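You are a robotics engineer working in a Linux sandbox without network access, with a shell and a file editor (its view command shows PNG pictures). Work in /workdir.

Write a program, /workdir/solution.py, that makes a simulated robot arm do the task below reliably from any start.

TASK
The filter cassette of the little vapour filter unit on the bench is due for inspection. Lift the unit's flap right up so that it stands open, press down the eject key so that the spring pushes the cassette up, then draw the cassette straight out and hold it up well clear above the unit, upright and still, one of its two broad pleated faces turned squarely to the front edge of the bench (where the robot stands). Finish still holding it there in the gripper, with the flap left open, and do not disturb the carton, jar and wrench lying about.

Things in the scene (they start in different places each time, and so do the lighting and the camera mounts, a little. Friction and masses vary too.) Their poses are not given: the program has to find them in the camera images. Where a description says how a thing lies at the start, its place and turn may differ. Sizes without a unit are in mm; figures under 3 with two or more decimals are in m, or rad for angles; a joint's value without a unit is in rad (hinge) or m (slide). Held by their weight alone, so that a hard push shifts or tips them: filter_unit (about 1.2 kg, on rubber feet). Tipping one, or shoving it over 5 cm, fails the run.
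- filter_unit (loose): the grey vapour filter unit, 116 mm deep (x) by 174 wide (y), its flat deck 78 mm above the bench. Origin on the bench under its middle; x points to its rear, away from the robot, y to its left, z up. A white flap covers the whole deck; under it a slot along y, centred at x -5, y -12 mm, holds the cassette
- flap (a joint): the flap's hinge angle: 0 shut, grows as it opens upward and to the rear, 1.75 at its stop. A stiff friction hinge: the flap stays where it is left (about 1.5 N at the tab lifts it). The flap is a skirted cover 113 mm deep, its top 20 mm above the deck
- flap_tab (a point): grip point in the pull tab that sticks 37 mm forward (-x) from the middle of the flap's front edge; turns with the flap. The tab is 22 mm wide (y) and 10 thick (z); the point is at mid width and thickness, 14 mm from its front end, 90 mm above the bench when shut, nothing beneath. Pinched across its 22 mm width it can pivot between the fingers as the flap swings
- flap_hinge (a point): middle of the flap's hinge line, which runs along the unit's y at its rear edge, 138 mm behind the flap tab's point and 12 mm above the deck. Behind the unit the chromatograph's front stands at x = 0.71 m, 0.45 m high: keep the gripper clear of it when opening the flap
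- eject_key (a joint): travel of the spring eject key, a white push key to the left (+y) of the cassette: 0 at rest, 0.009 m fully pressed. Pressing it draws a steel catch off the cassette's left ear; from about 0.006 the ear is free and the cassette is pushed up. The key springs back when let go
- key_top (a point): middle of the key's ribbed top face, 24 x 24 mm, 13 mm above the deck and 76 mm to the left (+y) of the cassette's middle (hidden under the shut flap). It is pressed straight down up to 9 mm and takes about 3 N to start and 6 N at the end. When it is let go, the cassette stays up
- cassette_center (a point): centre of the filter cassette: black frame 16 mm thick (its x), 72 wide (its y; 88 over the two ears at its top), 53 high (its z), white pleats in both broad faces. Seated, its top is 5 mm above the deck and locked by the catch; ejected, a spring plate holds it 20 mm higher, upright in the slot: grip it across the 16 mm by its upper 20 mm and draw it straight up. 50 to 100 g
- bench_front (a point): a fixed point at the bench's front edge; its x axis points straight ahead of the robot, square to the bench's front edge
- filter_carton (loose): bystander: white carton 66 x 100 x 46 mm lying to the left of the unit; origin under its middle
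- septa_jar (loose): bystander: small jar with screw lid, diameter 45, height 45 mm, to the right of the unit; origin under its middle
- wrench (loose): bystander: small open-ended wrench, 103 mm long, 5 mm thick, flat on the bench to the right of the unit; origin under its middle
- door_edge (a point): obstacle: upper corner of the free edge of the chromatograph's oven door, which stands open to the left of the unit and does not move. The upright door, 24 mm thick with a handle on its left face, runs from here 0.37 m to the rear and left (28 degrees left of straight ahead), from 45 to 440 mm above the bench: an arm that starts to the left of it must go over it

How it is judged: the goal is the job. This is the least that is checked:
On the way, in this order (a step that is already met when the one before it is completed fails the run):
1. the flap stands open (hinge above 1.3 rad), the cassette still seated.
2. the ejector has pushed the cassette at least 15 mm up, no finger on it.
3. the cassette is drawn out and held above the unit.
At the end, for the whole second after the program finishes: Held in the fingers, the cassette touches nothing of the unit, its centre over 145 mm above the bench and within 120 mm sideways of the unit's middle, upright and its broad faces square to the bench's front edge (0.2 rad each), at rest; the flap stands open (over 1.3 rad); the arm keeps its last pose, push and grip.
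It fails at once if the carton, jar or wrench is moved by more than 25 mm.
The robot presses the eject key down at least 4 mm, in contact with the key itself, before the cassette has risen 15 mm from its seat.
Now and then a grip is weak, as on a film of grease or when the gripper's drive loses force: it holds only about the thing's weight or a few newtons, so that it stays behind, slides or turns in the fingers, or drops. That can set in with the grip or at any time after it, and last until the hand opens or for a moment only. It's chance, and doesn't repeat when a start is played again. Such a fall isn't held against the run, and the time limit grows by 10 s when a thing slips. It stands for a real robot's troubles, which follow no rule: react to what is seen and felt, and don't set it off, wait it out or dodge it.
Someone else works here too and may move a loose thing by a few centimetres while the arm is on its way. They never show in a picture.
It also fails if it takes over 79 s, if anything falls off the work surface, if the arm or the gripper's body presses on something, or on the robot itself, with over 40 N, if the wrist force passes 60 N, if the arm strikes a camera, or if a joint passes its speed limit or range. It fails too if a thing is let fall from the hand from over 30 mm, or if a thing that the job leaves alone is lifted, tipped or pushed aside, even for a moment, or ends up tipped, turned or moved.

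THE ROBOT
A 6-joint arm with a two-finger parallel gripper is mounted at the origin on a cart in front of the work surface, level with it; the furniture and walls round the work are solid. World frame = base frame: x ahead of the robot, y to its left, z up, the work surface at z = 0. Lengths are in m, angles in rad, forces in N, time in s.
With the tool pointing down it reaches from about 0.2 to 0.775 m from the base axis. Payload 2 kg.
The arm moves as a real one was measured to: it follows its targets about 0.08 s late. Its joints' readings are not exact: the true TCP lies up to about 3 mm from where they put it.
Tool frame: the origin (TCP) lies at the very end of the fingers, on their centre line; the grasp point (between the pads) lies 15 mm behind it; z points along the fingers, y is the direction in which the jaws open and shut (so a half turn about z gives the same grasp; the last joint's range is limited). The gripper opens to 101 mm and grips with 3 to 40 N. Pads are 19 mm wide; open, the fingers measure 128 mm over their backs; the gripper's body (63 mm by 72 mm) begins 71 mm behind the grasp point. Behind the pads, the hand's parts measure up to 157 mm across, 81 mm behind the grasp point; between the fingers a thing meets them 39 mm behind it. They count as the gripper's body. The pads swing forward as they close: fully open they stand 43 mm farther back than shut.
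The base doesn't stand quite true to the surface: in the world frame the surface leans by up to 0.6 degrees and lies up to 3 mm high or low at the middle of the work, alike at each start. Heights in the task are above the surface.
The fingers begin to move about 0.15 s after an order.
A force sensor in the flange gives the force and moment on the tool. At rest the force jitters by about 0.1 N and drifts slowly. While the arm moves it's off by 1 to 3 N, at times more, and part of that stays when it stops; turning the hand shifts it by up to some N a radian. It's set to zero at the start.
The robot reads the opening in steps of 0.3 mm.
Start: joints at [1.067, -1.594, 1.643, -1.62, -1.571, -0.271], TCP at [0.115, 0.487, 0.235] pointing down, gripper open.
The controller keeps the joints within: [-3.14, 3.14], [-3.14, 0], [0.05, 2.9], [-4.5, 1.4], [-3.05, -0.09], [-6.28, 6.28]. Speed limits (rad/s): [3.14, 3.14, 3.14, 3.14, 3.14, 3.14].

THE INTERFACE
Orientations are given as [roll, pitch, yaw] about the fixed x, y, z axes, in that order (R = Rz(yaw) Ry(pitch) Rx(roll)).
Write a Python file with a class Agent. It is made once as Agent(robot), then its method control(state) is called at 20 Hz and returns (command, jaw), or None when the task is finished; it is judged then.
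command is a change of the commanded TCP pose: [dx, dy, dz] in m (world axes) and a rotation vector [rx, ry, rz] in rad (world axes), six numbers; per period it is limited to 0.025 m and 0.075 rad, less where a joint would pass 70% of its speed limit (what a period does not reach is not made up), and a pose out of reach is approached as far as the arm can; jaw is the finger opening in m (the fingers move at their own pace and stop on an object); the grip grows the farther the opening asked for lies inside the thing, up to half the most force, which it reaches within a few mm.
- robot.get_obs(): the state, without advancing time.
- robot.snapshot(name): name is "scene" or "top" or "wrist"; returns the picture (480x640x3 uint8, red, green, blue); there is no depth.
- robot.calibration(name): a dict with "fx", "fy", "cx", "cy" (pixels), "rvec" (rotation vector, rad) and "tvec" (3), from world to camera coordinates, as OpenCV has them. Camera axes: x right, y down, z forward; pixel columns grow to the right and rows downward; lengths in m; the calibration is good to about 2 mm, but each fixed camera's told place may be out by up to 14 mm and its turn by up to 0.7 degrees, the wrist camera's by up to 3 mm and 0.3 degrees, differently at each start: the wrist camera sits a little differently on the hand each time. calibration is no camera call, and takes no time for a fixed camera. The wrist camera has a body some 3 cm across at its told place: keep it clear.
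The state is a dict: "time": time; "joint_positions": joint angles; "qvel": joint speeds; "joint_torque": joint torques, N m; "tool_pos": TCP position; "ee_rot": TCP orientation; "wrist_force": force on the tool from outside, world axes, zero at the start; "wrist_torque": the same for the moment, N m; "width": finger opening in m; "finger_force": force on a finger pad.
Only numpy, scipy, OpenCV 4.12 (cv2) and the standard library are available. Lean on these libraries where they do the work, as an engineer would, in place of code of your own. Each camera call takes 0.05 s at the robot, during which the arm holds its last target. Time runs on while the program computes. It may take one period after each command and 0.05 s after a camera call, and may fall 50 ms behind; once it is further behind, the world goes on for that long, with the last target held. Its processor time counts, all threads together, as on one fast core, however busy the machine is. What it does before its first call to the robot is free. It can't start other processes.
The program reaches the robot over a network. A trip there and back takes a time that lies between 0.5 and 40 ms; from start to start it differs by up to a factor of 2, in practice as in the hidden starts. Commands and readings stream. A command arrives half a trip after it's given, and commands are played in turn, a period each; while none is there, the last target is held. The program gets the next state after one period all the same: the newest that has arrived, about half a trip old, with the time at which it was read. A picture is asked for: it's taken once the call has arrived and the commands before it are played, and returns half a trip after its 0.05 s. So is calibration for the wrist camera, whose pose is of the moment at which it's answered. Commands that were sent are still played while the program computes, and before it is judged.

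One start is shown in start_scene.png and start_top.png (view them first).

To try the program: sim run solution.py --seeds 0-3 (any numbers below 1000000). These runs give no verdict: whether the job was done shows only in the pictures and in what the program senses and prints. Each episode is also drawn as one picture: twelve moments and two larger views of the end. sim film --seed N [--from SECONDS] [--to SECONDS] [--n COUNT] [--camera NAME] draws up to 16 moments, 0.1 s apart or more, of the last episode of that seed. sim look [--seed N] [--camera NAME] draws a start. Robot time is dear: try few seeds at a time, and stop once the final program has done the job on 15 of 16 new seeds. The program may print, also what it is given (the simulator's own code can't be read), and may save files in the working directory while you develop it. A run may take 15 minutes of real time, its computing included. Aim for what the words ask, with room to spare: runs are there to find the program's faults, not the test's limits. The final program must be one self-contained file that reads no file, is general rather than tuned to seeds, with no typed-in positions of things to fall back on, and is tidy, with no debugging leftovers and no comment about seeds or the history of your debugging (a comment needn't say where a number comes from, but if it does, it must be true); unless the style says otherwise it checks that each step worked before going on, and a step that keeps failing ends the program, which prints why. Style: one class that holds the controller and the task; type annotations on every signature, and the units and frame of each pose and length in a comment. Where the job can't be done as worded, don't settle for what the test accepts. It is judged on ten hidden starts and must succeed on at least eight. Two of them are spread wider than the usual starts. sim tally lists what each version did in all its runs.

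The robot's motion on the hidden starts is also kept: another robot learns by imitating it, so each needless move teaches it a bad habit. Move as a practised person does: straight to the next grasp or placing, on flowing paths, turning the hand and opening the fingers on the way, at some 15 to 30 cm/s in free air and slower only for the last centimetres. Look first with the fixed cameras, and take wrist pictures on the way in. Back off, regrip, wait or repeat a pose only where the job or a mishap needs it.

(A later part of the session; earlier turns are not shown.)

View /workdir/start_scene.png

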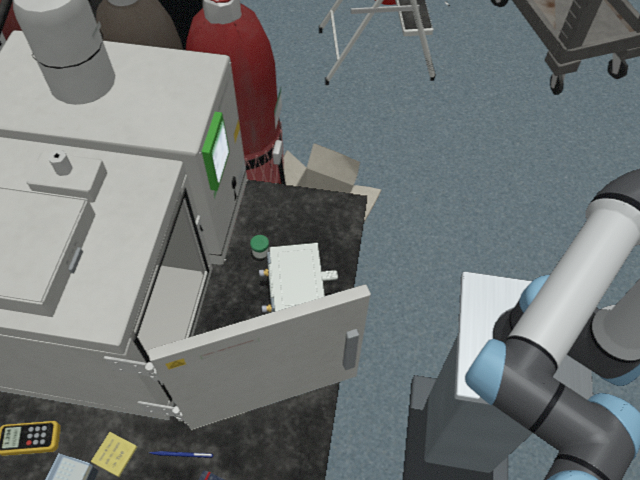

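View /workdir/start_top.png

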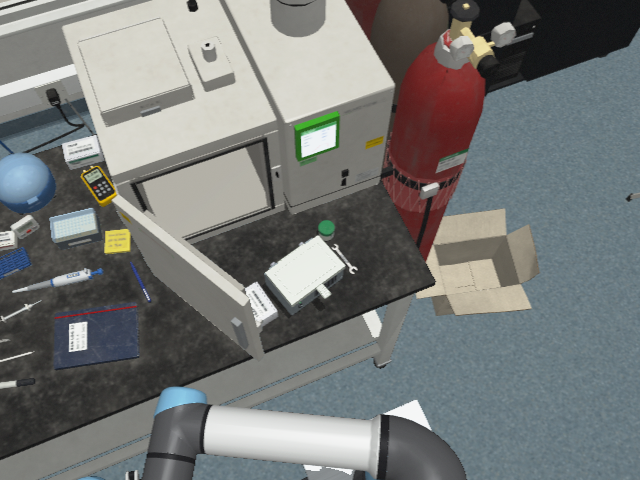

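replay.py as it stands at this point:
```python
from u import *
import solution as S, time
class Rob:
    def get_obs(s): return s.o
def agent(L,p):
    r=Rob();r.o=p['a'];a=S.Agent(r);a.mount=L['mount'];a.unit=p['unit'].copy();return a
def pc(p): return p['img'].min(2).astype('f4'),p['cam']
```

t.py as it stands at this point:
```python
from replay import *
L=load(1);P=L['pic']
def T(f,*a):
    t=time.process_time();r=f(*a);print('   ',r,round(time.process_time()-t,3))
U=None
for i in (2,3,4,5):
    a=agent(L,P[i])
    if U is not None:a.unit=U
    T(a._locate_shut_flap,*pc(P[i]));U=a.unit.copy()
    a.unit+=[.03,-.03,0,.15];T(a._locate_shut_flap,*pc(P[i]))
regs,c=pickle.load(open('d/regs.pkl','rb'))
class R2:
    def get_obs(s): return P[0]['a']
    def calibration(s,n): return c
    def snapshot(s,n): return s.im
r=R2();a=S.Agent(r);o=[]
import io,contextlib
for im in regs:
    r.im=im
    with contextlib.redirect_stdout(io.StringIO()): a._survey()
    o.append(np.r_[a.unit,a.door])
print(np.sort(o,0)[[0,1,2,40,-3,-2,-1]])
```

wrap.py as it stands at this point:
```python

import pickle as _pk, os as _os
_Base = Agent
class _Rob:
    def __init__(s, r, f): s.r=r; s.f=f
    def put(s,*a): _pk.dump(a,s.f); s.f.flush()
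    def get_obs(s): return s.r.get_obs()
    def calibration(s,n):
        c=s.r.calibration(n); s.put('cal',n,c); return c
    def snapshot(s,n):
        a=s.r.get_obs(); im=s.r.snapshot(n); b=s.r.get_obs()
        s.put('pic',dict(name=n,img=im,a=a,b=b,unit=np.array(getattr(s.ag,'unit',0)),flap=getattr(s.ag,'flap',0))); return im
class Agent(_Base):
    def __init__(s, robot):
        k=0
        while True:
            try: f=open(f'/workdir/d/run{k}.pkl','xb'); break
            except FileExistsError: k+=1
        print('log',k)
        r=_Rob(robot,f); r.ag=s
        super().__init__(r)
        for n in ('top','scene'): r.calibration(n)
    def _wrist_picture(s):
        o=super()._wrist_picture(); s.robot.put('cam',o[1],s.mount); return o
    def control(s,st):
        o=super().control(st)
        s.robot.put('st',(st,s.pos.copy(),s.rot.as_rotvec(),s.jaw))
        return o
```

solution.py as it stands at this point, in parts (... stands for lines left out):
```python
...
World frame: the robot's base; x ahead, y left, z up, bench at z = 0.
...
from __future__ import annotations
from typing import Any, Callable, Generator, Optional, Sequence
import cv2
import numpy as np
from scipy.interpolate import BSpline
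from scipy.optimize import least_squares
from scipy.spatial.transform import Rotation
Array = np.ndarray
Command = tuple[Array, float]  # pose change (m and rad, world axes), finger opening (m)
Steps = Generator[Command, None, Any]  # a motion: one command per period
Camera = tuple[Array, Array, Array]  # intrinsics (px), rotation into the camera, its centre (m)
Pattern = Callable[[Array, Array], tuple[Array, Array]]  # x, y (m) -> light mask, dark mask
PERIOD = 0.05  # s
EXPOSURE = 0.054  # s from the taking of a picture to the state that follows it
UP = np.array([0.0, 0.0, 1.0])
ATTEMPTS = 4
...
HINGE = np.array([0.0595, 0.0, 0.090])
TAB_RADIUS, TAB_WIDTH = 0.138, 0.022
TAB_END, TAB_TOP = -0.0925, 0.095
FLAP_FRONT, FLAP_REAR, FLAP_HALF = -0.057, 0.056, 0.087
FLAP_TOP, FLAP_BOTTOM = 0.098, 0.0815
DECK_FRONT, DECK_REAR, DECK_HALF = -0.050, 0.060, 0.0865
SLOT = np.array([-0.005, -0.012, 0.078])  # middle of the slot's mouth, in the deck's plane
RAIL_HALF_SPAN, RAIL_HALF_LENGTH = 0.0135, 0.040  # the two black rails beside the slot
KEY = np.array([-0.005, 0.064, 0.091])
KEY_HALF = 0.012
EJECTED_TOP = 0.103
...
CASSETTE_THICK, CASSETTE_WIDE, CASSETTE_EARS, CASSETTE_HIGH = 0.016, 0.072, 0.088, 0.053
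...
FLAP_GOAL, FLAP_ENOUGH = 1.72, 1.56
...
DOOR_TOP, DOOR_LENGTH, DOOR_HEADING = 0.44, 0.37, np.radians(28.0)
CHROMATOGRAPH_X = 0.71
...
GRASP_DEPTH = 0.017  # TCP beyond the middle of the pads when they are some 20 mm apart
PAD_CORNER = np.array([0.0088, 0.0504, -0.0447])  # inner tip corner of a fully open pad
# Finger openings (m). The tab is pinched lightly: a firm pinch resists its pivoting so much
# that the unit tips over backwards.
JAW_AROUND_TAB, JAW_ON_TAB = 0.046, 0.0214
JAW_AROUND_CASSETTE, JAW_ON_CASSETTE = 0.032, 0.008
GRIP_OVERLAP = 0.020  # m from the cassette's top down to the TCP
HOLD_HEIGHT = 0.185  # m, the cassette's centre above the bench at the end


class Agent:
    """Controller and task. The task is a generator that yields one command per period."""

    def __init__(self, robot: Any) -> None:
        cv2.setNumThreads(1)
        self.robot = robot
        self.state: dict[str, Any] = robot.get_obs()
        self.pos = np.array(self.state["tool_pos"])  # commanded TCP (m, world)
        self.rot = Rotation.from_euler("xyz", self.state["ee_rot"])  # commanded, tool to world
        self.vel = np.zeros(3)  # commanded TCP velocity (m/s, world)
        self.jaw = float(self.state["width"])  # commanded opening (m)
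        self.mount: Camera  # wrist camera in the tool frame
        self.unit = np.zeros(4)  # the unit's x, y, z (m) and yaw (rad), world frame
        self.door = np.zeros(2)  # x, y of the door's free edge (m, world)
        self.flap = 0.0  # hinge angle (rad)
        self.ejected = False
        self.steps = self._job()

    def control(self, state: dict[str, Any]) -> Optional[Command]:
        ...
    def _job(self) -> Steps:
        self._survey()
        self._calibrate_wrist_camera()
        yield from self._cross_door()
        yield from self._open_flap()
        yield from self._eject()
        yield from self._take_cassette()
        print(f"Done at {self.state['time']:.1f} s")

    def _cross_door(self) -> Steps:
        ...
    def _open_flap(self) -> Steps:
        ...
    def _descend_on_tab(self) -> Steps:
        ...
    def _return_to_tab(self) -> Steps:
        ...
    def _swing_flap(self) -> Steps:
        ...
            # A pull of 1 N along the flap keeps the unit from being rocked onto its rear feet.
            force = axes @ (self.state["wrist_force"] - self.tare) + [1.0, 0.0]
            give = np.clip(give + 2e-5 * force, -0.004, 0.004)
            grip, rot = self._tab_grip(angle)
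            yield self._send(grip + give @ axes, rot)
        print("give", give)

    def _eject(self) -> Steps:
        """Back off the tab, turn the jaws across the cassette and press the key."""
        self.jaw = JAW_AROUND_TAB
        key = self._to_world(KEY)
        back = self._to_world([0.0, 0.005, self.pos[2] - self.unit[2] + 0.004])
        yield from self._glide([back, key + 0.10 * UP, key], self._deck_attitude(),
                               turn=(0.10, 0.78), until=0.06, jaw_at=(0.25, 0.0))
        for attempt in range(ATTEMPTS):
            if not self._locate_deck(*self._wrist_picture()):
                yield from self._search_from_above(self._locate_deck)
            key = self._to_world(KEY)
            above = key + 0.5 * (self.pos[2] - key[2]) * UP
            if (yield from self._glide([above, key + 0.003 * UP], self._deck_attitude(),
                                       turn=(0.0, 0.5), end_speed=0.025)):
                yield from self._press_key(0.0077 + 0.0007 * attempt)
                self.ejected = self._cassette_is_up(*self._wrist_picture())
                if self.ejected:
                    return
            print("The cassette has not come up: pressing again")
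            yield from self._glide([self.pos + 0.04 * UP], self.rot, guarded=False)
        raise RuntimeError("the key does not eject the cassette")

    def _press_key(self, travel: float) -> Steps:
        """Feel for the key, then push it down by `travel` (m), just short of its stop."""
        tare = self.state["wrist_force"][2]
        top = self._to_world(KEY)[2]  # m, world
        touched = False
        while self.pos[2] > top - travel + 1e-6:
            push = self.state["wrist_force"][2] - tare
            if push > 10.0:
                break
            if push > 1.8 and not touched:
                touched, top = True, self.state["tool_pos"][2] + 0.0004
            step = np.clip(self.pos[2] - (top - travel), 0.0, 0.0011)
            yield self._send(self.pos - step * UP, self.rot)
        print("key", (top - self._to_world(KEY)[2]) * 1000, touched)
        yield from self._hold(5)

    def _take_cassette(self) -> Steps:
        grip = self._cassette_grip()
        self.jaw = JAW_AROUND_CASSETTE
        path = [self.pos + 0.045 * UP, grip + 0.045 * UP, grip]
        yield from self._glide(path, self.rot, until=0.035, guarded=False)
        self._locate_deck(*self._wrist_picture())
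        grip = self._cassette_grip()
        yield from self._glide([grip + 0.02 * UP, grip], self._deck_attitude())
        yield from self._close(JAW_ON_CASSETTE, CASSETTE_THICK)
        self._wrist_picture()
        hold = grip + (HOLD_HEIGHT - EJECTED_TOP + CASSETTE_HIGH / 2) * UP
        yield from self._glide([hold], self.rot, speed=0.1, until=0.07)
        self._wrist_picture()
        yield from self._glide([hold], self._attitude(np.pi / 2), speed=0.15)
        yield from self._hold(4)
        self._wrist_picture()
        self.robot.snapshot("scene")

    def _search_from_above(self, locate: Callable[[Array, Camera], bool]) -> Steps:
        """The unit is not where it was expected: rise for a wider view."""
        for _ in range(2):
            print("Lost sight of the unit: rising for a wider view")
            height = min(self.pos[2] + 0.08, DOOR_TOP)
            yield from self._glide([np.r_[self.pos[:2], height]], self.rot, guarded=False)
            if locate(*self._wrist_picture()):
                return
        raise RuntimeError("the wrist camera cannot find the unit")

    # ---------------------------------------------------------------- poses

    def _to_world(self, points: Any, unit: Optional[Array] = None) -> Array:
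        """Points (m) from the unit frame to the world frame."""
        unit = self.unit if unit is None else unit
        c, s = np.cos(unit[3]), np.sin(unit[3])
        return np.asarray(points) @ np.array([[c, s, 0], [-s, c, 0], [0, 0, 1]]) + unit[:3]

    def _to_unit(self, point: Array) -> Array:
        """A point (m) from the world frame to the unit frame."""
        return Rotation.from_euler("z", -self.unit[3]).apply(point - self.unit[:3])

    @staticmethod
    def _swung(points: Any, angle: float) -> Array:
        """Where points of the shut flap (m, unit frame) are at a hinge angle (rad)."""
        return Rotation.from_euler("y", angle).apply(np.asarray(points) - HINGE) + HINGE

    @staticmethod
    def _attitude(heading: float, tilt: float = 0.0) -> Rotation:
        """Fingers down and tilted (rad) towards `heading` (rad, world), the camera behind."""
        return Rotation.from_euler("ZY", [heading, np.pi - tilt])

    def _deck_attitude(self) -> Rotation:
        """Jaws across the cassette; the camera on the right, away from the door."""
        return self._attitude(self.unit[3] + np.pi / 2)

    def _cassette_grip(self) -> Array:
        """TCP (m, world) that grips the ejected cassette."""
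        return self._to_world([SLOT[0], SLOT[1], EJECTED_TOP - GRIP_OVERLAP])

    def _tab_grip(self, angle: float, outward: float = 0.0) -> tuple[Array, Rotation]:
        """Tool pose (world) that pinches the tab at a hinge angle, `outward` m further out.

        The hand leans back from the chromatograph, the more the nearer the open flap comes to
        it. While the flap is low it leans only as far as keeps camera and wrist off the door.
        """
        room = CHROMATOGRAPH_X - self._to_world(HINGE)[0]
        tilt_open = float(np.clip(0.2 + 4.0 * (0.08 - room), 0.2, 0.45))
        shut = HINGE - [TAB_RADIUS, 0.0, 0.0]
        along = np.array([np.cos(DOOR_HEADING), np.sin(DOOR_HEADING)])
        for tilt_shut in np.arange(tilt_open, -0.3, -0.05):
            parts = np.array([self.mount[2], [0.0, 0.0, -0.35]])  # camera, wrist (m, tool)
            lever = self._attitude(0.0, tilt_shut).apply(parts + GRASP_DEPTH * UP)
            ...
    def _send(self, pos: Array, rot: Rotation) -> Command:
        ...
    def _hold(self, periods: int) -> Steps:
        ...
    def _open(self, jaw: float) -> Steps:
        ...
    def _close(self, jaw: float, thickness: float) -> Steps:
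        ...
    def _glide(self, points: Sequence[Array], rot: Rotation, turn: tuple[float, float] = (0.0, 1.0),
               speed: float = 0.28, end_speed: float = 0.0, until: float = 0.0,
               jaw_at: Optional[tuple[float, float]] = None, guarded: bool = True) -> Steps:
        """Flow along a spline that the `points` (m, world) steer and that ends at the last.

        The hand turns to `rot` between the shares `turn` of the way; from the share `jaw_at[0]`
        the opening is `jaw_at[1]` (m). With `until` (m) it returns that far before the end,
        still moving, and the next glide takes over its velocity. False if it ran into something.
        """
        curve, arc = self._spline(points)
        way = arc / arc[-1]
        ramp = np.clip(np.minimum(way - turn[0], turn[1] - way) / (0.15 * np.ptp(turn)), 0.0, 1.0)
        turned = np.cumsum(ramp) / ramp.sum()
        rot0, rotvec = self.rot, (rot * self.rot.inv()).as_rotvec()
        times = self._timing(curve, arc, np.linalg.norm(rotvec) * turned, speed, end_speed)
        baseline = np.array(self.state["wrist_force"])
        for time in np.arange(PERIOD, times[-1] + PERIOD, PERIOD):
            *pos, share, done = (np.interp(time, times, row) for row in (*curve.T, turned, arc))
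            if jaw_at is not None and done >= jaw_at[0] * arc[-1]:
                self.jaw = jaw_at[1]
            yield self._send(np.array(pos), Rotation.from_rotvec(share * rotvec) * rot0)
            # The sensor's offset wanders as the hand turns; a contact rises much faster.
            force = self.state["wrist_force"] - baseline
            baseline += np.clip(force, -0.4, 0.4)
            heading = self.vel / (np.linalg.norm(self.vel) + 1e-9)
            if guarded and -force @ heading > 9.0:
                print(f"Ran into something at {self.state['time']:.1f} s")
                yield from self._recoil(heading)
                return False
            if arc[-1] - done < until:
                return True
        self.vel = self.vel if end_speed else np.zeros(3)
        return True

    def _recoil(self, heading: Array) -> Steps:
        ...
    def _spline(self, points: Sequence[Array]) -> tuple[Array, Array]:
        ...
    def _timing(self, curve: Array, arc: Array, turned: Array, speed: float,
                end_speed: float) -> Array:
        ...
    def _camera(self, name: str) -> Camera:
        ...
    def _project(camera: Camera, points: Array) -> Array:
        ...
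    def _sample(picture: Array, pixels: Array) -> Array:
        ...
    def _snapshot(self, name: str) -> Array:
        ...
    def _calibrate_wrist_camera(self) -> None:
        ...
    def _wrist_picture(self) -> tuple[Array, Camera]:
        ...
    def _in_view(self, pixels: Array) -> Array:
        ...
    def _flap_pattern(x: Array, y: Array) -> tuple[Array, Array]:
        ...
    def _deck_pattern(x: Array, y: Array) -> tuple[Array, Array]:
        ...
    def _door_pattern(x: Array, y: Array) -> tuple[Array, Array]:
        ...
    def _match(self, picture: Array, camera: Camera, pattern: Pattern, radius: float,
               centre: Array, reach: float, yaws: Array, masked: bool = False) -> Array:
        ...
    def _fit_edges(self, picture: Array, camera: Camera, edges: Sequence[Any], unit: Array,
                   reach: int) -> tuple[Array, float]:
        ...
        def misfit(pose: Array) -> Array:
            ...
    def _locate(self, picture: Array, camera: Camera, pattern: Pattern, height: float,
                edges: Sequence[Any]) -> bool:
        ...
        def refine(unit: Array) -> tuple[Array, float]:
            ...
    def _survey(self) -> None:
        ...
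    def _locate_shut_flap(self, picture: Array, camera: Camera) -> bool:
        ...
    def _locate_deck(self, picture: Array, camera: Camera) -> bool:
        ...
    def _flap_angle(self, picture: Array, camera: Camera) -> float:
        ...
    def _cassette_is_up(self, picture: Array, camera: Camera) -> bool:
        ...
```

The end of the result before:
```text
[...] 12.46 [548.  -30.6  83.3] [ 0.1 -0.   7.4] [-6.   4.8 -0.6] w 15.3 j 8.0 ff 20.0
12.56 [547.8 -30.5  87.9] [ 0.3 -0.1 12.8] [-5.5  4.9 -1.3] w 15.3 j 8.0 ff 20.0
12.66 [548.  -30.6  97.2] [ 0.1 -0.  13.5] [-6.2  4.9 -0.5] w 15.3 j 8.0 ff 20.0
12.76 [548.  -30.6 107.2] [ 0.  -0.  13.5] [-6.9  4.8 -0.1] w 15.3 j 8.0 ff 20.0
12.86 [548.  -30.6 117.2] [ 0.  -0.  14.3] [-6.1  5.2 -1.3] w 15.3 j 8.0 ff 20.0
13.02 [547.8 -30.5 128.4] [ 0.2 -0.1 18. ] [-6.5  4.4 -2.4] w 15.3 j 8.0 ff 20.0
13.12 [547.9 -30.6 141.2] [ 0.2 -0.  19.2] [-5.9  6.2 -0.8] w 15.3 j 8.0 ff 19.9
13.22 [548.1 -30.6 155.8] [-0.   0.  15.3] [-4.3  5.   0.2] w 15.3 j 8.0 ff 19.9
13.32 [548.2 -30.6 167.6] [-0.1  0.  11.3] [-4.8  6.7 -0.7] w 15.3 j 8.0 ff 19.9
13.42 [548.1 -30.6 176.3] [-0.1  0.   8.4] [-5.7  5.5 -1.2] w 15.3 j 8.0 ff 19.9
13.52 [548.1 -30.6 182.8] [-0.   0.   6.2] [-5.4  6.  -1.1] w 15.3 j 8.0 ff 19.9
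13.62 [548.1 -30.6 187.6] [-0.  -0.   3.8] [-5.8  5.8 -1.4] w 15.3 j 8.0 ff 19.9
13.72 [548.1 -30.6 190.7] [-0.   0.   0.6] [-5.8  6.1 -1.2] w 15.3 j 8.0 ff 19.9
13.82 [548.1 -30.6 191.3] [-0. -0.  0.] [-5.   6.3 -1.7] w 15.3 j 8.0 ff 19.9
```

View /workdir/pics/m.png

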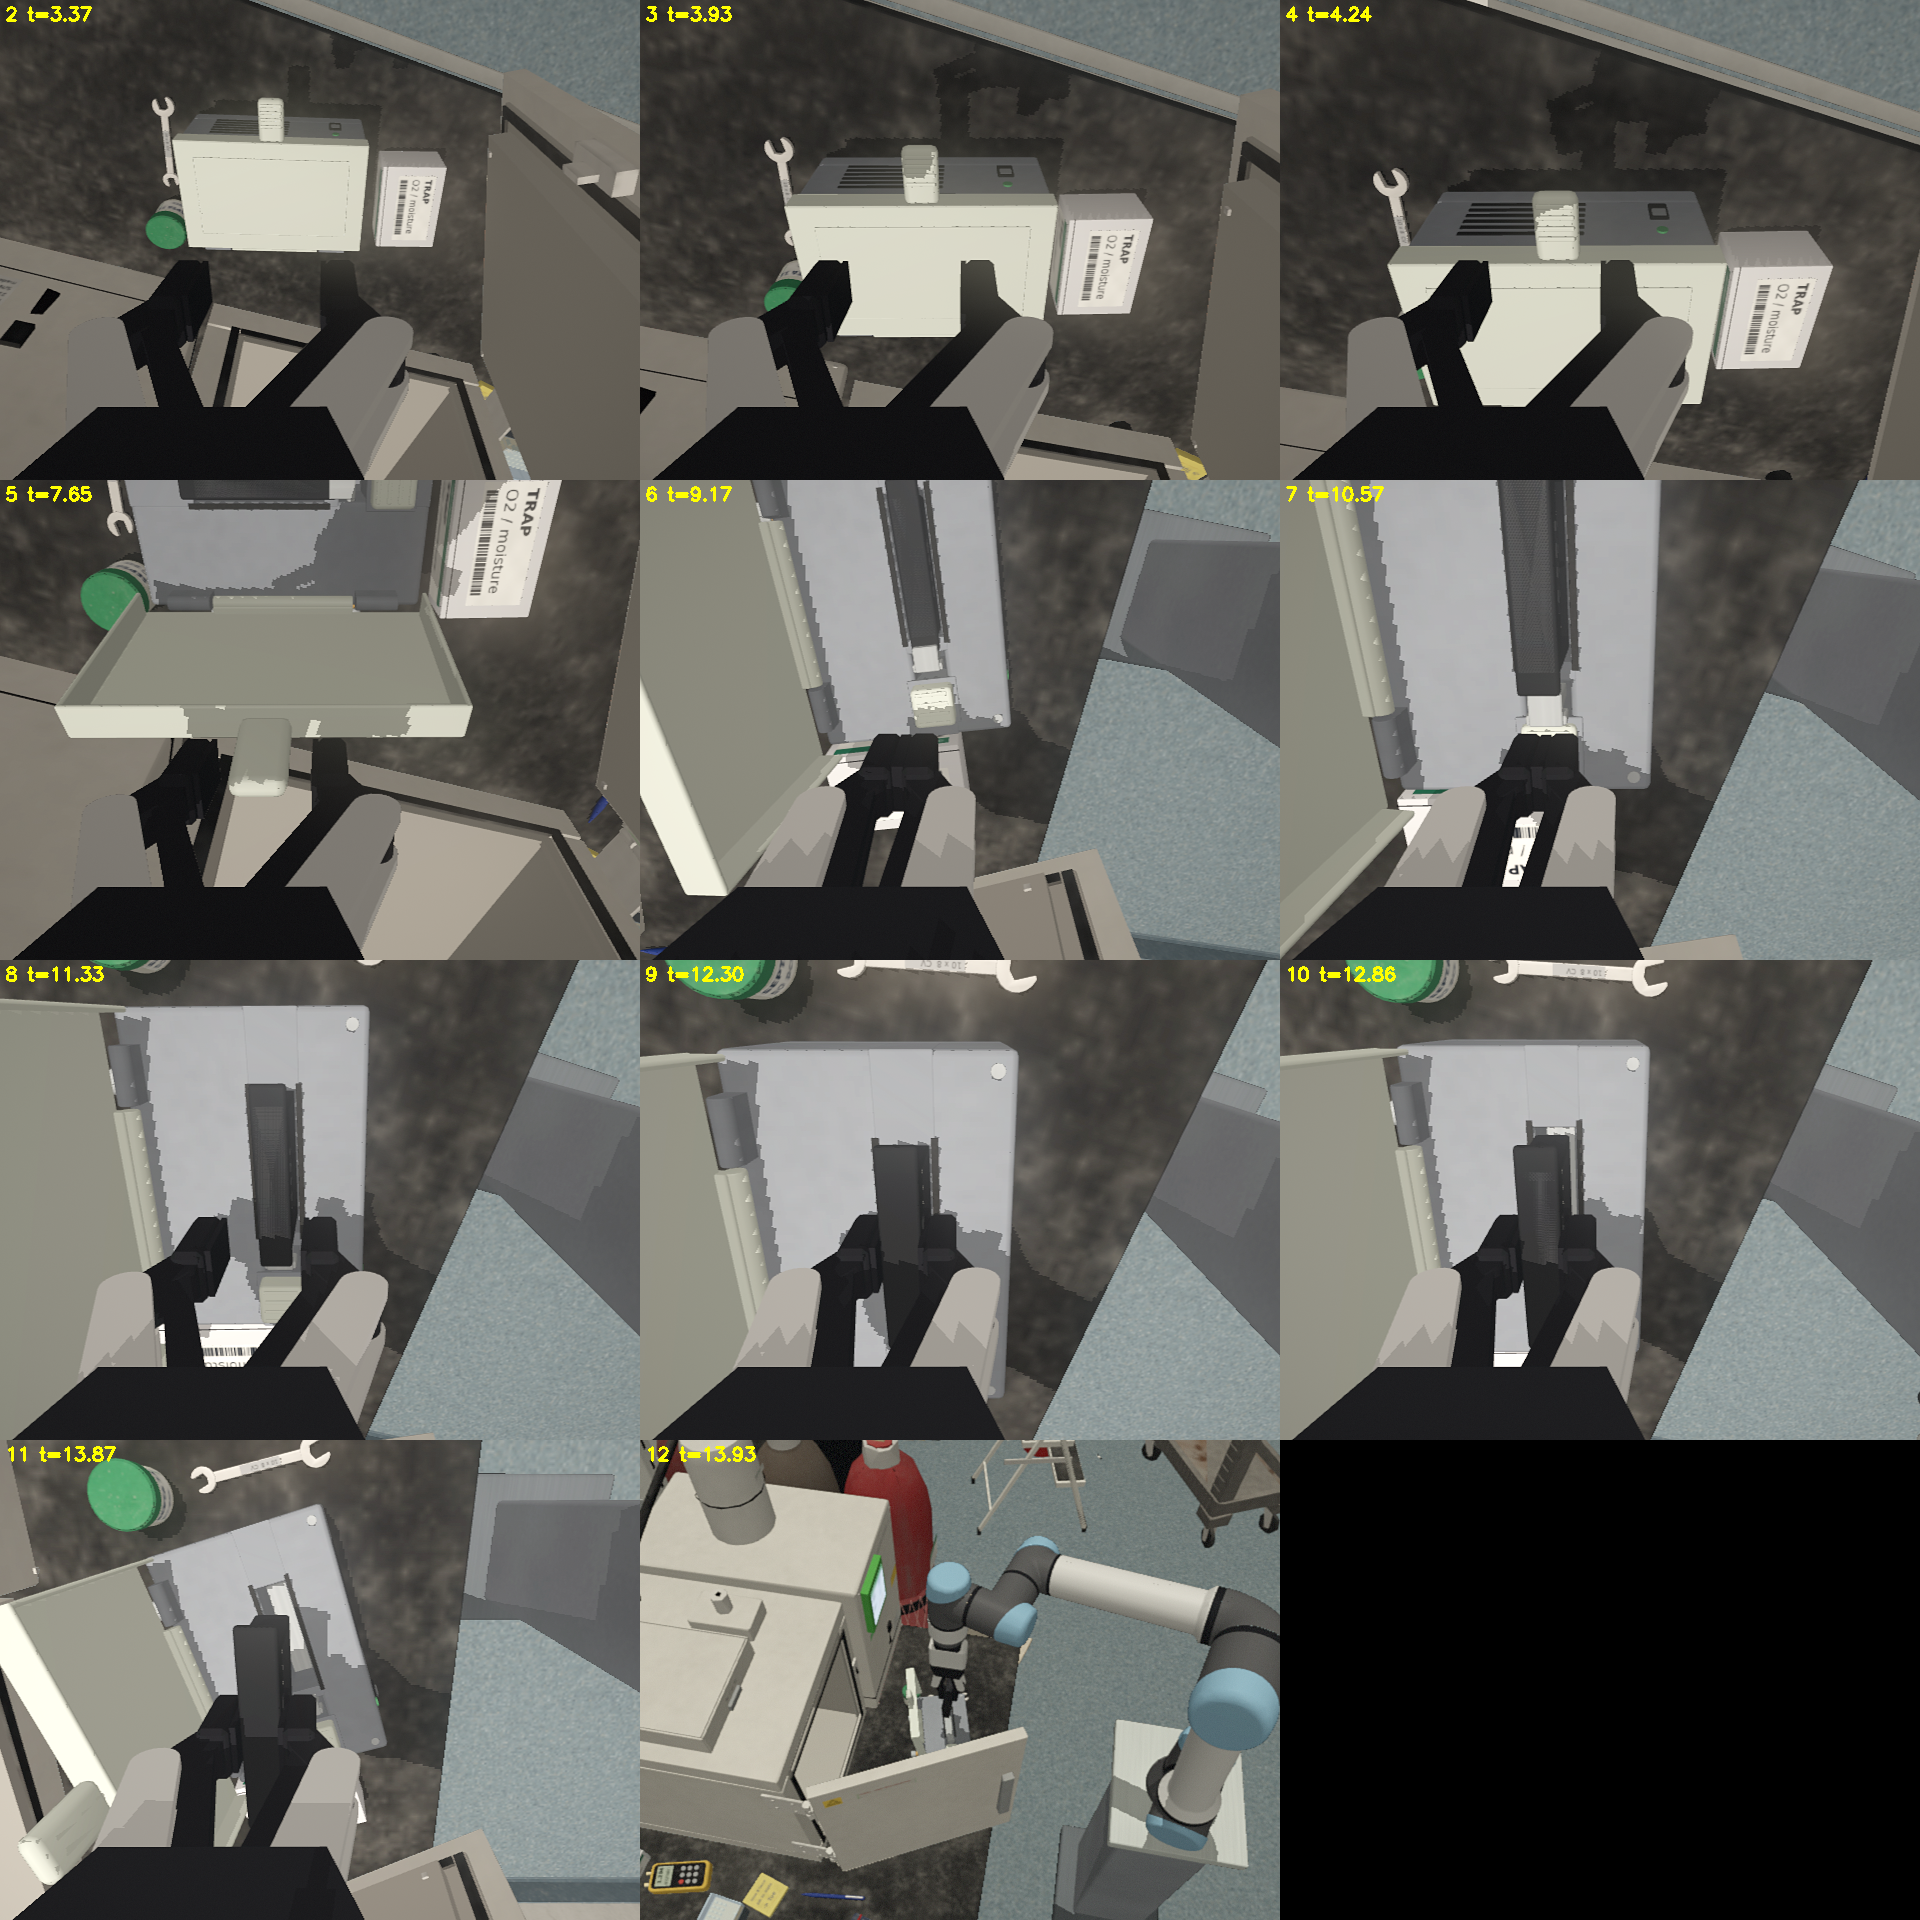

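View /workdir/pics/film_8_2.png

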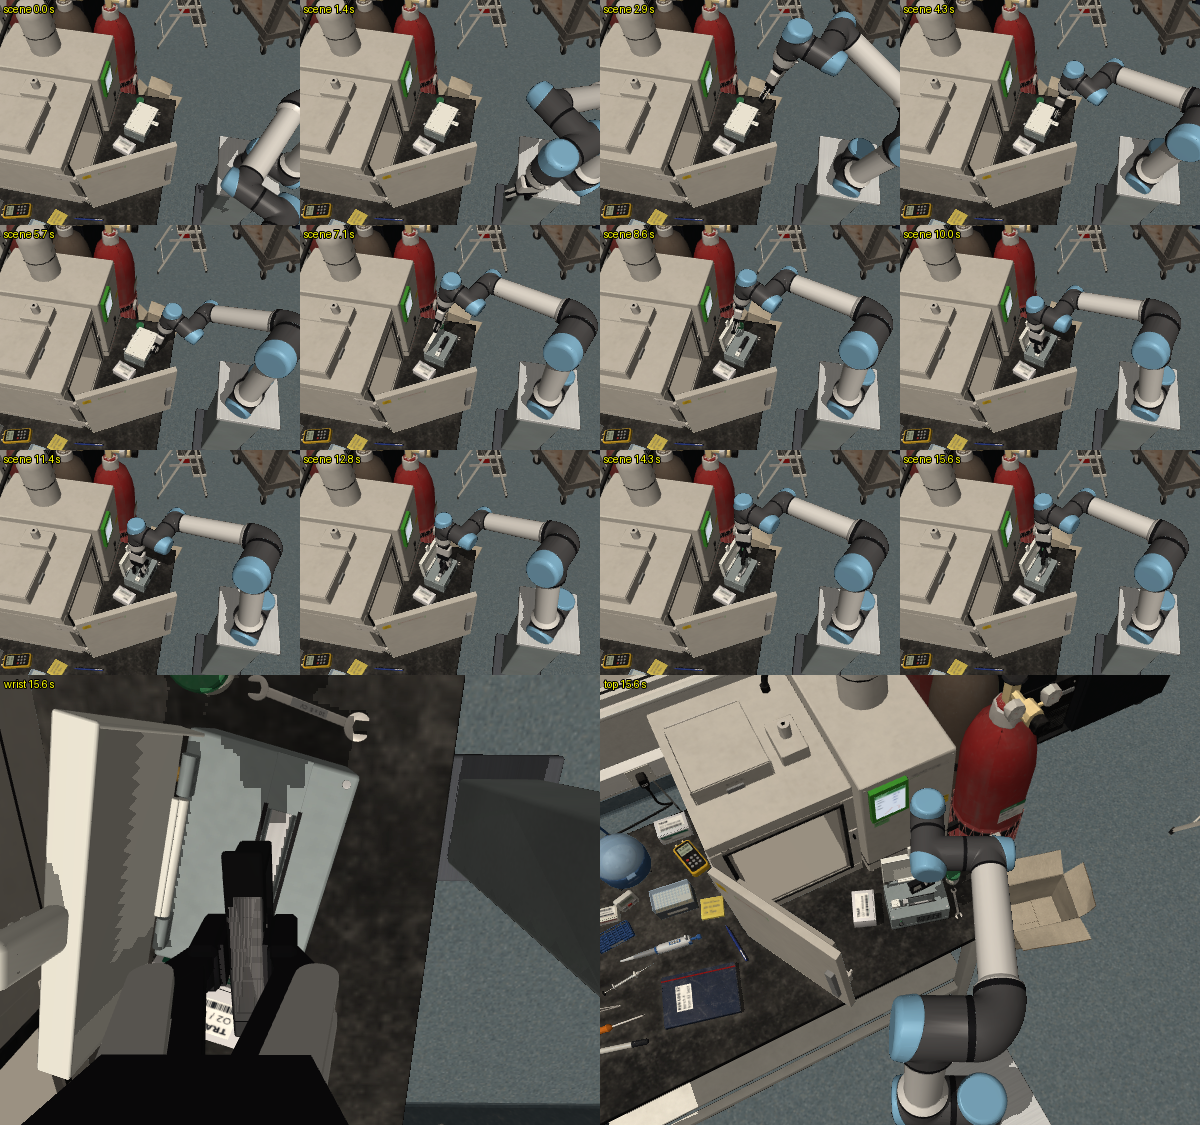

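```bash
cd /workdir; cat > t.py <<'E'
from replay import *
rows=[]
for k in (2,3):
    L=load(k);P=L['pic'];row=[]
    for i in (9,10,11):
        p=dict(P[i],cam=L['mount'])
        E=box((-.036,-.008,-.02),(.036,.008,.033))+box((-.044,-.008,-.02),(.044,.008,-.016))
        p['img']=cv2.convertScaleAbs(p['img'],alpha=1.5)
        row.append(over(p,np.zeros(4),E,np.array([205,140,335,280]),5))
    rows.append(np.hstack(row))
cv2.imwrite('pics/m.png',np.vstack(rows))
E
python3 t.py
```

View /workdir/pics/m.png

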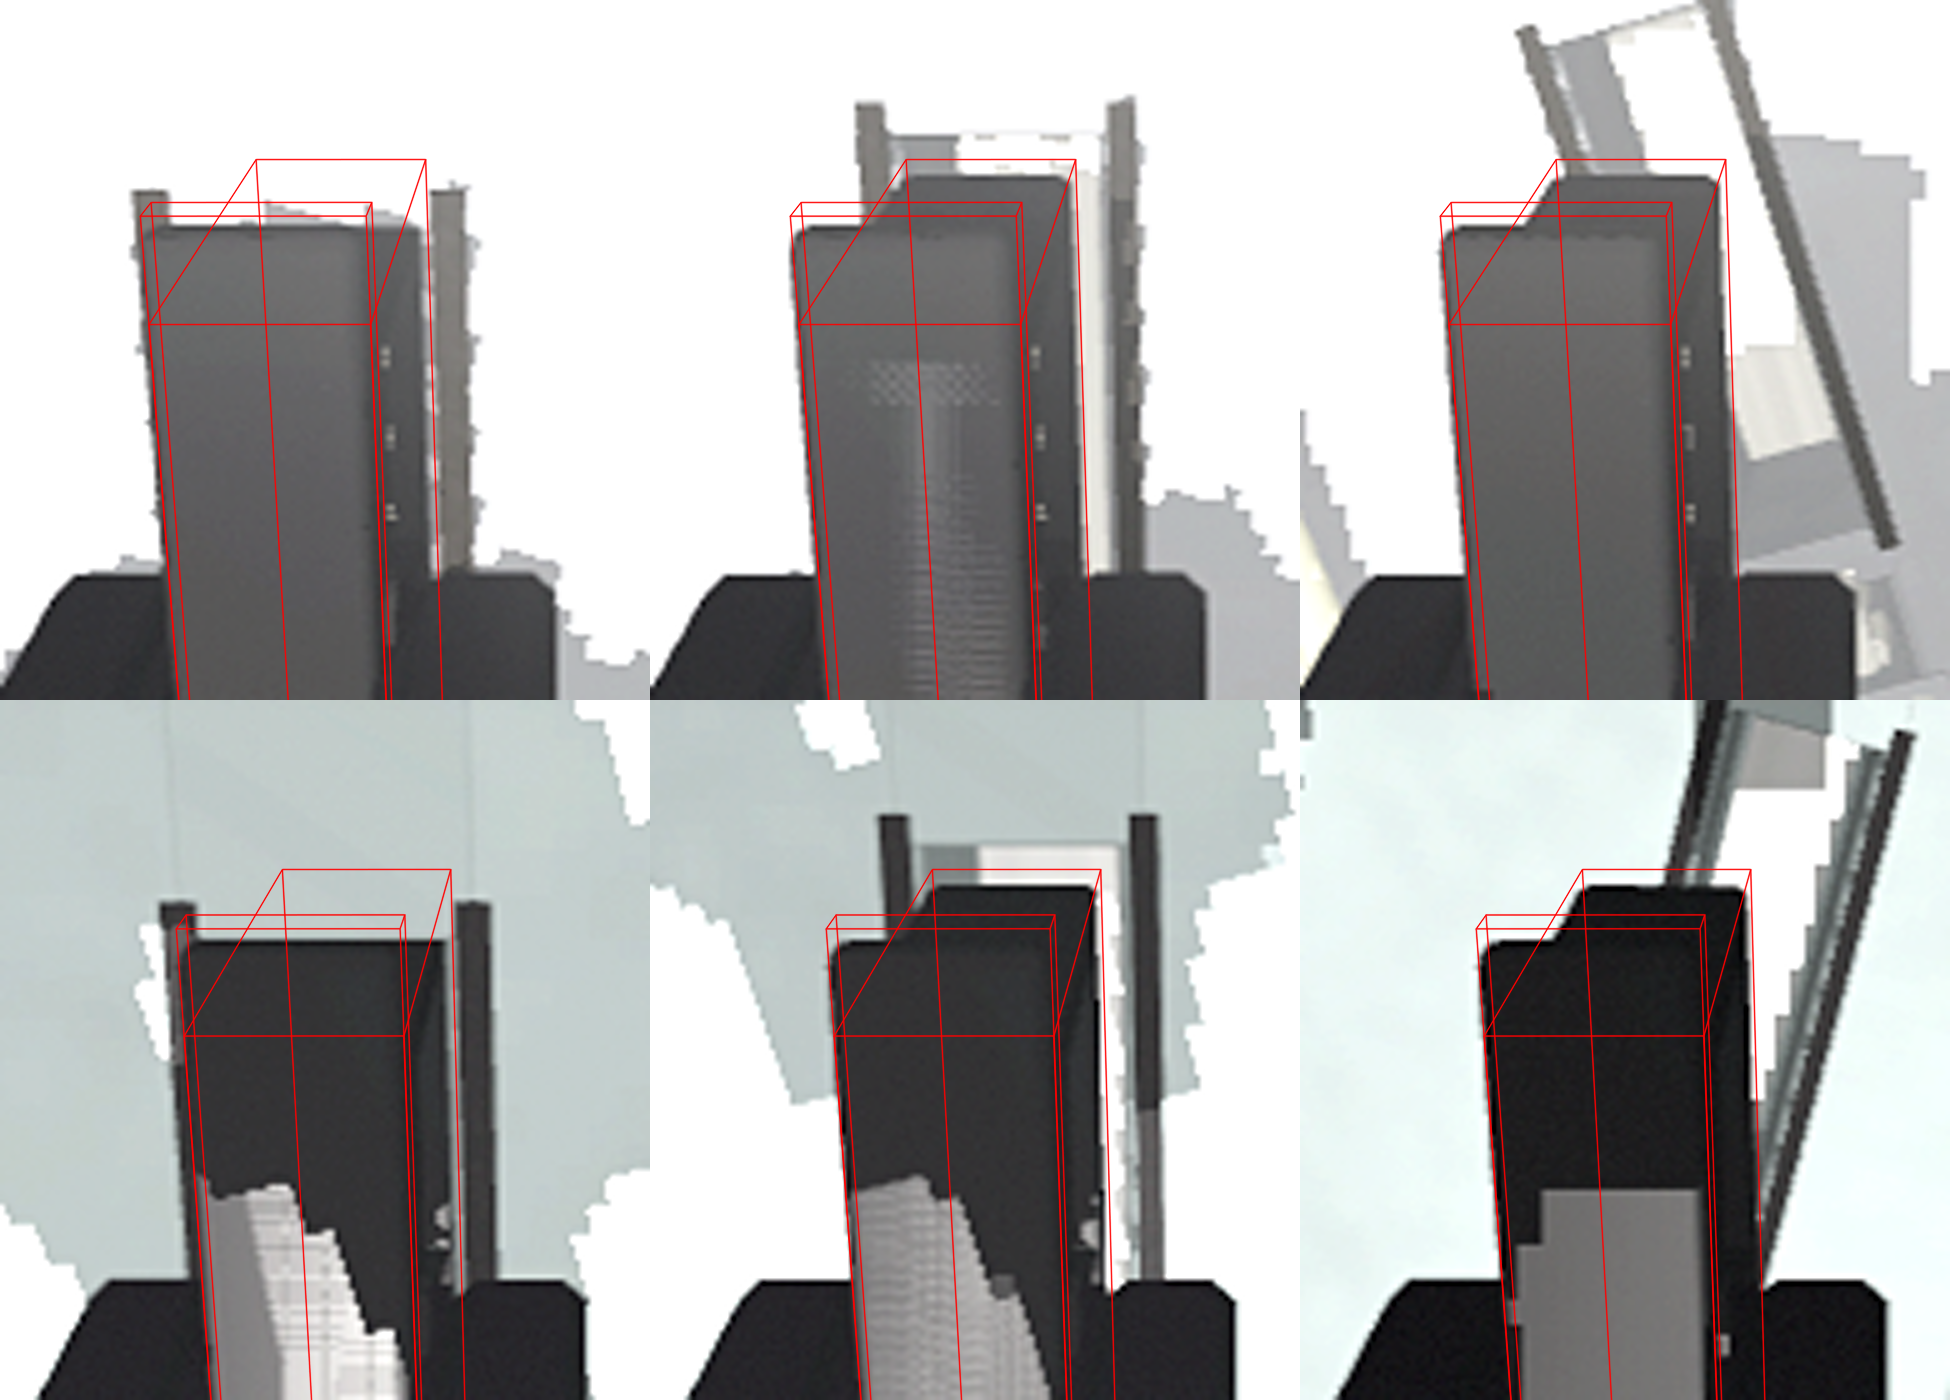

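```bash
cd /workdir; python3 - <<'E'
s=open('solution.py').read()
def rep(a,b):
    global s
    assert s.count(a)==1,(s.count(a),a);s=s.replace(a,b)
rep('''        yield from self._eject()
        yield from self._take_cassette()
        print(f"Done at {self.state['time']:.1f} s")
''','''        yield from self._leave_tab()
        yield from self._eject()
        yield from self._take_cassette()
        print(f"Done at {self.state['time']:.1f} s")
''')
a=s.index("    def _eject(");b=s.index("    def _press_key(")
s=s[:a]+'''    def _leave_tab(self) -> Steps:
        """Back off the tab, shut the jaws and turn them across the slot, heading for the key."""
        key = self._to_world(KEY)
        back = self._to_world([0.0, 0.005, self.pos[2] - self.unit[2] + 0.004])
        yield from self._glide([back, key + 0.10 * UP, key], self._deck_attitude(),
                               turn=(0.10, 0.78), until=0.06, jaw_at=(0.25, 0.0))

    def _eject(self) -> Steps:
        """From above the key, press it until the cassette is up."""
        pressed = 0
        for _ in range(ATTEMPTS):
            if not self._locate_deck(*self._wrist_picture()):
                yield from self._search_from_above(self._locate_deck)
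            key = self._to_world(KEY)
            above = key + 0.5 * (self.pos[2] - key[2]) * UP
            if (yield from self._glide([above, key + 0.003 * UP], self._deck_attitude(),
                                       turn=(0.0, 0.5), end_speed=0.025)):
                pressed += yield from self._press_key(0.0077 + 0.001 * pressed)
                # Glare on the cassette can fool the camera: after two presses the grip decides.
                self.ejected = self._cassette_is_up(*self._wrist_picture()) or pressed > 1
                if self.ejected:
                    return
            print("The cassette has not come up: pressing again")
            yield from self._glide([self.pos + 0.04 * UP], self.rot, guarded=False)
        raise RuntimeError("the key does not eject the cassette")

'''+s[b:]
rep('''just short of its stop."""''','''just short of its stop.
        True if the key was felt."""''')
rep('''        yield from self._hold(5)

''','''        yield from self._hold(5)
        return touched

''')
a=s.index("    def _take_cassette(");b=s.index("    def _search_from_above(")
s=s[:a]+'''    def _take_cassette(self) -> Steps:
        yield from self._hop(self._cassette_grip(), JAW_AROUND_CASSETTE, until=0.035)
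        for _ in range(ATTEMPTS):
            if not self._locate_deck(*self._wrist_picture()):
                yield from self._search_from_above(self._locate_deck)
            grip = self._cassette_grip()
            above = grip + 0.6 * (self.pos[2] - grip[2]) * UP
            if not (yield from self._glide([above, grip], self._deck_attitude(), turn=(0.0, 0.5))):
                yield from self._glide([self.pos + 0.04 * UP], self.rot, guarded=False)
            elif not (yield from self._close(JAW_ON_CASSETTE, CASSETTE_THICK)):
                print("No cassette between the fingers: back to the key")
                self.ejected = False
                yield from self._hop(self._to_world(KEY), 0.0, until=0.035)
                yield from self._eject()
                yield from self._hop(self._cassette_grip(), JAW_AROUND_CASSETTE, until=0.035)
            elif (yield from self._draw_cassette()):
                return
            else:
                yield from self._recover_cassette()
        raise RuntimeError("the cassette cannot be held")

    def _hop(self, goal: Array, jaw: float, until: float) -> Steps:
        """Arch over the ejected cassette's top towards `goal` (m, world), setting the opening (m)
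        on the way, until `until` (m) is left."""
        height = self.unit[2] + EJECTED_TOP + 0.027
        path = [np.r_[self.pos[:2], height], np.r_[goal[:2], height], goal]
        yield from self._glide(path, self.rot, until=until, jaw_at=(0.0, jaw), guarded=False)

    def _draw_cassette(self) -> Steps:
        """Draw it straight out, then square it to the bench. True if it then sits firmly."""
        rise = HOLD_HEIGHT - (EJECTED_TOP - CASSETTE_HIGH / 2)  # m
        hold = self.pos + rise * UP
        clear = EJECTED_TOP - CASSETTE_HIGH  # m: the cassette's bottom at the start
        left = rise - (SLOT[2] + 0.008 - clear)  # m still to go once that is above the deck
        if not (yield from self._glide([hold], self.rot, speed=0.10, until=left, holding=True)):
            return False
        if not self._sits_firmly():
            return False
        if not (yield from self._glide([hold], self._attitude(np.pi / 2), turn=(0.1, 1.0),
                                       speed=0.18, holding=True)):
            return False
        yield from self._hold(4)
        return self._sits_firmly()

    def _sits_firmly(self) -> bool:
        """Whether the pads press on the cassette and it has not moved between them."""
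        self.slide, self.twist = self._cassette_in_hand(self._wrist_picture()[0])
        return self.state["finger_force"] > FIRM and self.slide < 0.003 and abs(self.twist) < 0.07

    def _recover_cassette(self) -> Steps:
        """After a slip: set the cassette back in its slot if it is still held, and let go."""
        if self.state["width"] > CASSETTE_THICK - 0.003:
            print("The cassette is slipping: setting it back for a new grip")
            self.slide, self.twist = self._cassette_in_hand(self._wrist_picture()[0])
            rot = self._deck_attitude() * Rotation.from_euler("y", -self.twist)
            centre = self._to_world([SLOT[0], SLOT[1], EJECTED_TOP - GRIP_OVERLAP / 2])
            seat = centre + rot.apply((GRIP_OVERLAP / 2 - self.slide) * UP)
            mouth = np.r_[seat[:2], min(self.pos[2], seat[2] + 0.045)]
            room = max(1.0 - 0.036 / max(self.pos[2] - seat[2], 1e-3), 0.2)
            yield from self._glide([mouth, seat], rot, turn=(0.0, room), speed=0.12)
        else:
            print("The cassette has left the fingers")
        yield from self._open(JAW_AROUND_CASSETTE)
        yield from self._hold(2)

'''+s[b:]
rep('''               jaw_at: Optional[tuple[float, float]] = None, guarded: bool = True) -> Steps:''','''               jaw_at: Optional[tuple[float, float]] = None, guarded: bool = True,
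               holding: bool = False) -> Steps:''')
rep('''takes over its velocity. False if it ran into something.
''','''takes over its velocity. False if it ran into something
        or, when `holding`, the grip gave way.
''')
rep('''            if arc[-1] - done < until:
''','''            if holding and self.state["finger_force"] < FIRM:
                yield from self._hold(2)
                return False
            if arc[-1] - done < until:
''')
rep("HOLD_HEIGHT = 0.185","FIRM = 8.0  # N on a pad; a sound grip on the cassette gives 20\nHOLD_HEIGHT = 0.180")
rep("        self.ejected = False\n        self.steps","""        self.ejected = False
        self.slide, self.twist = 0.0, 0.0  # cassette in the hand: along tool z (m), about y (rad)
        self.tare = np.zeros(3)  # wrist force (N, world) just before the last grip
        self.steps""")
s+='''
    def _cassette_in_hand(self, picture: Array) -> tuple[float, float]:
        """How far the held cassette has slid out along the fingers (m) and turned about the
        jaws' axis (rad), from the outline of its end that faces the wrist camera."""
        top, bottom, half = -GRIP_OVERLAP, CASSETTE_HIGH - GRIP_OVERLAP, CASSETTE_THICK / 2
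        # Rows of points (m, tool frame) on the ear's end, the bottom's end and the two flanks;
        # the ends are rounded. `outward` is where the background lies (pixels).
        outline = np.array([np.linspace(a, b, 6) for a, b in (
            ((0.0432, -0.0065, top), (0.0432, -0.002, top)),
            ((0.0344, -0.005, bottom), (0.0344, 0.006, bottom)),
            ((0.018, -half, top), (0.040, -half, top)),
            ((0.012, half - 0.0004, bottom), (0.032, half - 0.0004, bottom)))])
        outward = np.repeat([[0, -1.5], [0, -1.5], [-1.5, 0], [1.5, 0]], 6, axis=0)
        slide, twist = (grid.reshape(-1, 1) for grid in
                        np.meshgrid(0.001 * np.arange(-2, 20), 0.015 * np.arange(-30, 31)))
        x, y, z = (outline.reshape(-1, 3) - [0.0, 0.0, top / 2]).T
        c, s = np.cos(twist), np.sin(twist)
        points = np.dstack([c * x + s * z, y + 0 * c, c * z - s * x + top / 2 + slide])
        pixels = self._project(self.mount, points)
        step = self._sample(picture, pixels + outward) - self._sample(picture, pixels - outward)
        score = np.tanh(step / 30.0).mean(axis=1)
        unmoved = (np.abs(slide[:, 0]) < 0.0025) & (np.abs(twist[:, 0]) < 0.05)
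        best = np.argmax(score + 0.1 * unmoved)
        print("hand", slide[best, 0], twist[best, 0], score[best].round(2), score[~unmoved].max().round(2))
        return float(slide[best, 0]), float(twist[best, 0])
'''
open('solution.py','w').write(s)
E
cat > t.py <<'E'
from replay import *
for k in (2,3):
    L=load(k);P=L['pic']
    for i in (9,10,11):
        a=agent(L,P[i]);t=time.time();a._cassette_in_hand(pc(P[i])[0]);print(time.time()-t)
E
python3 t.py; sed -i 's/^import pickle as _pk, os as _os/import pickle as _pk, os as _os\nnp.set_printoptions(suppress=True,precision=4)/' wrap.py; cat solution.py wrap.py > dev.py; sim run dev.py --seeds 3-8
```

```text
hand -0.002 -0.06 0.74 0.74
0.012855291366577148
hand -0.001 0.0 0.95 0.73
0.010979890823364258
hand 0.0 0.0 0.98 0.76
0.011662721633911133
hand -0.002 0.0 0.55 0.41
0.013418197631835938
hand 0.0 0.0 0.93 0.66
0.014299869537353516
hand 0.001 -0.015 0.98 0.69
0.012175798416137695
seed 3: ran (15.47 s)
  peaks (forces smoothed over 0.04 s; joint_speed as a share of its limit): {'wrist_N': 8.26, 'joint_speed': 0.55}
  printed:
    log 5
    top [ 0.486 -0.18   0.     0.08 ] [0.382 0.152] 98.90744018554688
    mount [-0.7  0.2  1.4] [ 0.   0.1 -0.  -0.1]
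    look 3.77 [ 482.9 -167.5   -1.3   47.8] 0.95
    look 4.29 [ 483.  -167.2   -1.2   51.3] 0.97
    look 4.61 [ 483.  -166.7   -0.5   53.7] 0.95
    give [-0.0005  0.0011]
    flap 1.7 [27.2 11.3]
    look 9.54 [ 479.2 -165.8    0.    53.8] 0.95
    key 1.9614374663773777 True
    ear 30.21875 115.91406 184.0
    look 11.68 [ 479.  -166.2   -0.    48.7] 0.99
    hand -0.001 0.0 0.86 0.63
    hand -0.001 0.0 0.91 0.63
    Done at 14.1 s
seed 4: ran (15.17 s)
  peaks (forces smoothed over 0.04 s; joint_speed as a share of its limit): {'wrist_N': 5.48, 'joint_speed': 0.43}
  printed:
    log 7
    top [ 0.538 -0.076  0.    -0.32 ] [0.362 0.16 ] 101.56246948242188
    mount [-0.4  0.4 -2.7] [-0.  -0.4  0.   0.4]
    look 3.47 [ 559.5  -80.5    0.1 -269.8] 0.98
    look 3.98 [ 559.   -80.    -0.8 -267.6] 1.0
    look 4.34 [ 560.   -79.5    0.  -264.8] 0.94
    give [-0.0003  0.0007]
    flap 1.68 [26.2 14.9]
    look 9.26 [ 556.5  -78.2    0.1 -267. ] 0.95
    key 1.9162652763367731 True
    ear 45.53125 50.5 134.8125
    look 11.39 [ 556.2  -77.4    0.1 -271.2] 1.0
    hand -0.001 0.045 0.73 0.7
    hand 0.002 0.0 0.85 0.73
    Done at 13.8 s
seed 5: ran (15.26 s)
  peaks (forces smoothed over 0.04 s; joint_speed as a share of its limit): {'wrist_N': 5.83, 'joint_speed': 0.49}
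  printed:
    log 4
    top [ 0.506 -0.116  0.    -0.16 ] [0.374 0.156] 111.39682006835938
    mount [-2.5 -0.5 -1.4] [ 0.   0.1 -0.  -0.1]
    look 3.52 [ 512.  -116.4    0.2 -143.8] 1.0
    look 4.03 [ 511.7 -116.2   -0.6 -142. ] 0.95
    look 4.39 [ 512.6 -116.1    0.1 -140. ] 0.93
    give [-0.0001  0.0012]
    flap 1.68 [28.5 10.9]
    look 9.31 [ 508.2 -114.5    0.3 -145.8] 0.97
    key 0.9277679760509028 True
    ear 73.125 95.453125 201.98047
    look 11.53 [ 508.7 -114.1    0.2 -142.1] 1.0
    hand 0.001 0.0 0.78 0.69
    hand 0.001 0.0 0.8 0.71
    Done at 13.9 s
seed 6: ran (15.3 s)
  peaks (forces smoothed over 0.04 s; joint_speed as a share of its limit): {'wrist_N': 5.71, 'joint_speed': 0.5}
  printed:
    log 6
    top [ 0.506 -0.128  0.    -0.08 ] [0.382 0.16 ] 86.60333251953125
    mount [-0.2 -0.5  1.6] [-0.  -0.4  0.   0.4]
    look 3.58 [ 503.2 -126.1   -0.7  -84.4] 1.0
    look 4.09 [ 503.1 -125.7   -0.6  -80.7] 0.96
    look 4.46 [ 503.6 -125.3   -0.4  -78.5] 0.92
    give [0.0001 0.0011]
    flap 1.68 [26.2 13.6]
    look 9.34 [ 499.7 -124.3    0.7  -86.3] 0.95
    key 0.8955606567147417 True
    ear 59.234375 61.18457 175.0
    look 11.56 [ 499.9 -124.     0.7  -82.9] 1.0
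    hand 0.002 0.0 0.82 0.7
    hand 0.002 0.0 0.85 0.72
    Done at 13.9 s
seed 7: ran (15.45 s)
  peaks (forces smoothed over 0.04 s; joint_speed as a share of its limit): {'wrist_N': 5.74, 'joint_speed': 0.44}
  printed:
    log 8
    top [ 0.586 -0.124  0.    -0.16 ] [0.386 0.164] 111.190673828125
    mount [0.  1.2 0.2] [ 0.   0.1 -0.  -0.1]
    look 3.73 [ 577.2 -127.3    0.9 -177.1] 0.97
    look 4.18 [ 576.8 -127.1    1.6 -174.9] 1.0
    look 4.49 [ 576.7 -127.     1.7 -172.4] 0.97
    give [0.0002 0.001 ]
    flap 1.6600000000000001 [28.  12.7]
    look 9.46 [ 573.2 -125.8    1.8 -179.8] 0.98
    key -0.16468290157913013 True
    ear 57.84961 80.131836 174.0
    look 11.72 [ 573.4 -125.3    1.6 -175.5] 0.99
    hand 0.002 0.0 0.74 0.72
    hand 0.002 0.0 0.74 0.73
    Done at 14.1 s
seed 8: ran (26.34 s)
  peaks (forces smoothed over 0.04 s; joint_speed as a share of its limit): {'wrist_N': 12.08, 'joint_speed': 0.55}
  printed:
    log 9
    top [ 0.51  -0.064  0.     0.16 ] [0.314 0.116] 91.01521301269531
    mount [0.5 1.2 0.3] [ 0.   0.6 -0.  -0.6]
    look 3.47 [508.4 -53.2  -0.6 178. ] 0.99
    look 3.98 [508.1 -53.4  -2.  179. ] 0.99
    look 4.29 [508.6 -53.5  -1.6 180.4] 0.99
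    give [0.0001 0.0012]
    flap 1.68 [25.6 14.9]
    look 9.27 [504.4 -53.3  -0.3 178. ] 0.98
    key 1.9210283159798447 True
    ear 40.0 47.5 138.16504
    look 11.38 [504.9 -54.6  -0.6 177.7] 0.99
    hand -0.002 0.0 0.94 0.66
    The cassette is slipping: setting it back for a new grip
    hand 0.002 0.015 0.99 0.98
    look 15.22 [505.7 -57.1  -0.3 177.5] 0.91
    hand -0.002 -0.075 0.72 0.72
    The cassette is slipping: setting it back for a new grip
    hand -0.002 -0.075 0.7 0.7
    Ran into something at 16.7 s
    look 17.21 [505.  -53.5  -0.2 178.2] 1.0
    hand 0.002 -0.015 0.42 0.44
    hand 0.011 -0.075 0.72 0.72
    The cassette is slipping: setting it back for a new grip
    hand 0.011 -0.075 0.72 0.72
    look 21.24 [505.  -53.5  -0.  178.3] 1.0
    hand 0.001 0.015 0.42 0.41
    hand 0.013000000000000001 -0.06 0.65 0.65
    The cassette is slipping: setting it back for a new grip
    hand 0.013000000000000001 -0.06 0.64 0.64
    Gave up at 25.0 s: the cassette cannot be held
seed 3 drawn, picture: /workdir/pics/film_14_3.png
seed 4 drawn, picture: /workdir/pics/film_14_4.png
seed 5 drawn, picture: /workdir/pics/film_14_5.png
seed 6 drawn, picture: /workdir/pics/film_14_6.png
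seed 7 drawn, picture: /workdir/pics/film_14_7.png
seed 8 drawn, picture: /workdir/pics/film_14_8.png
6 run
```

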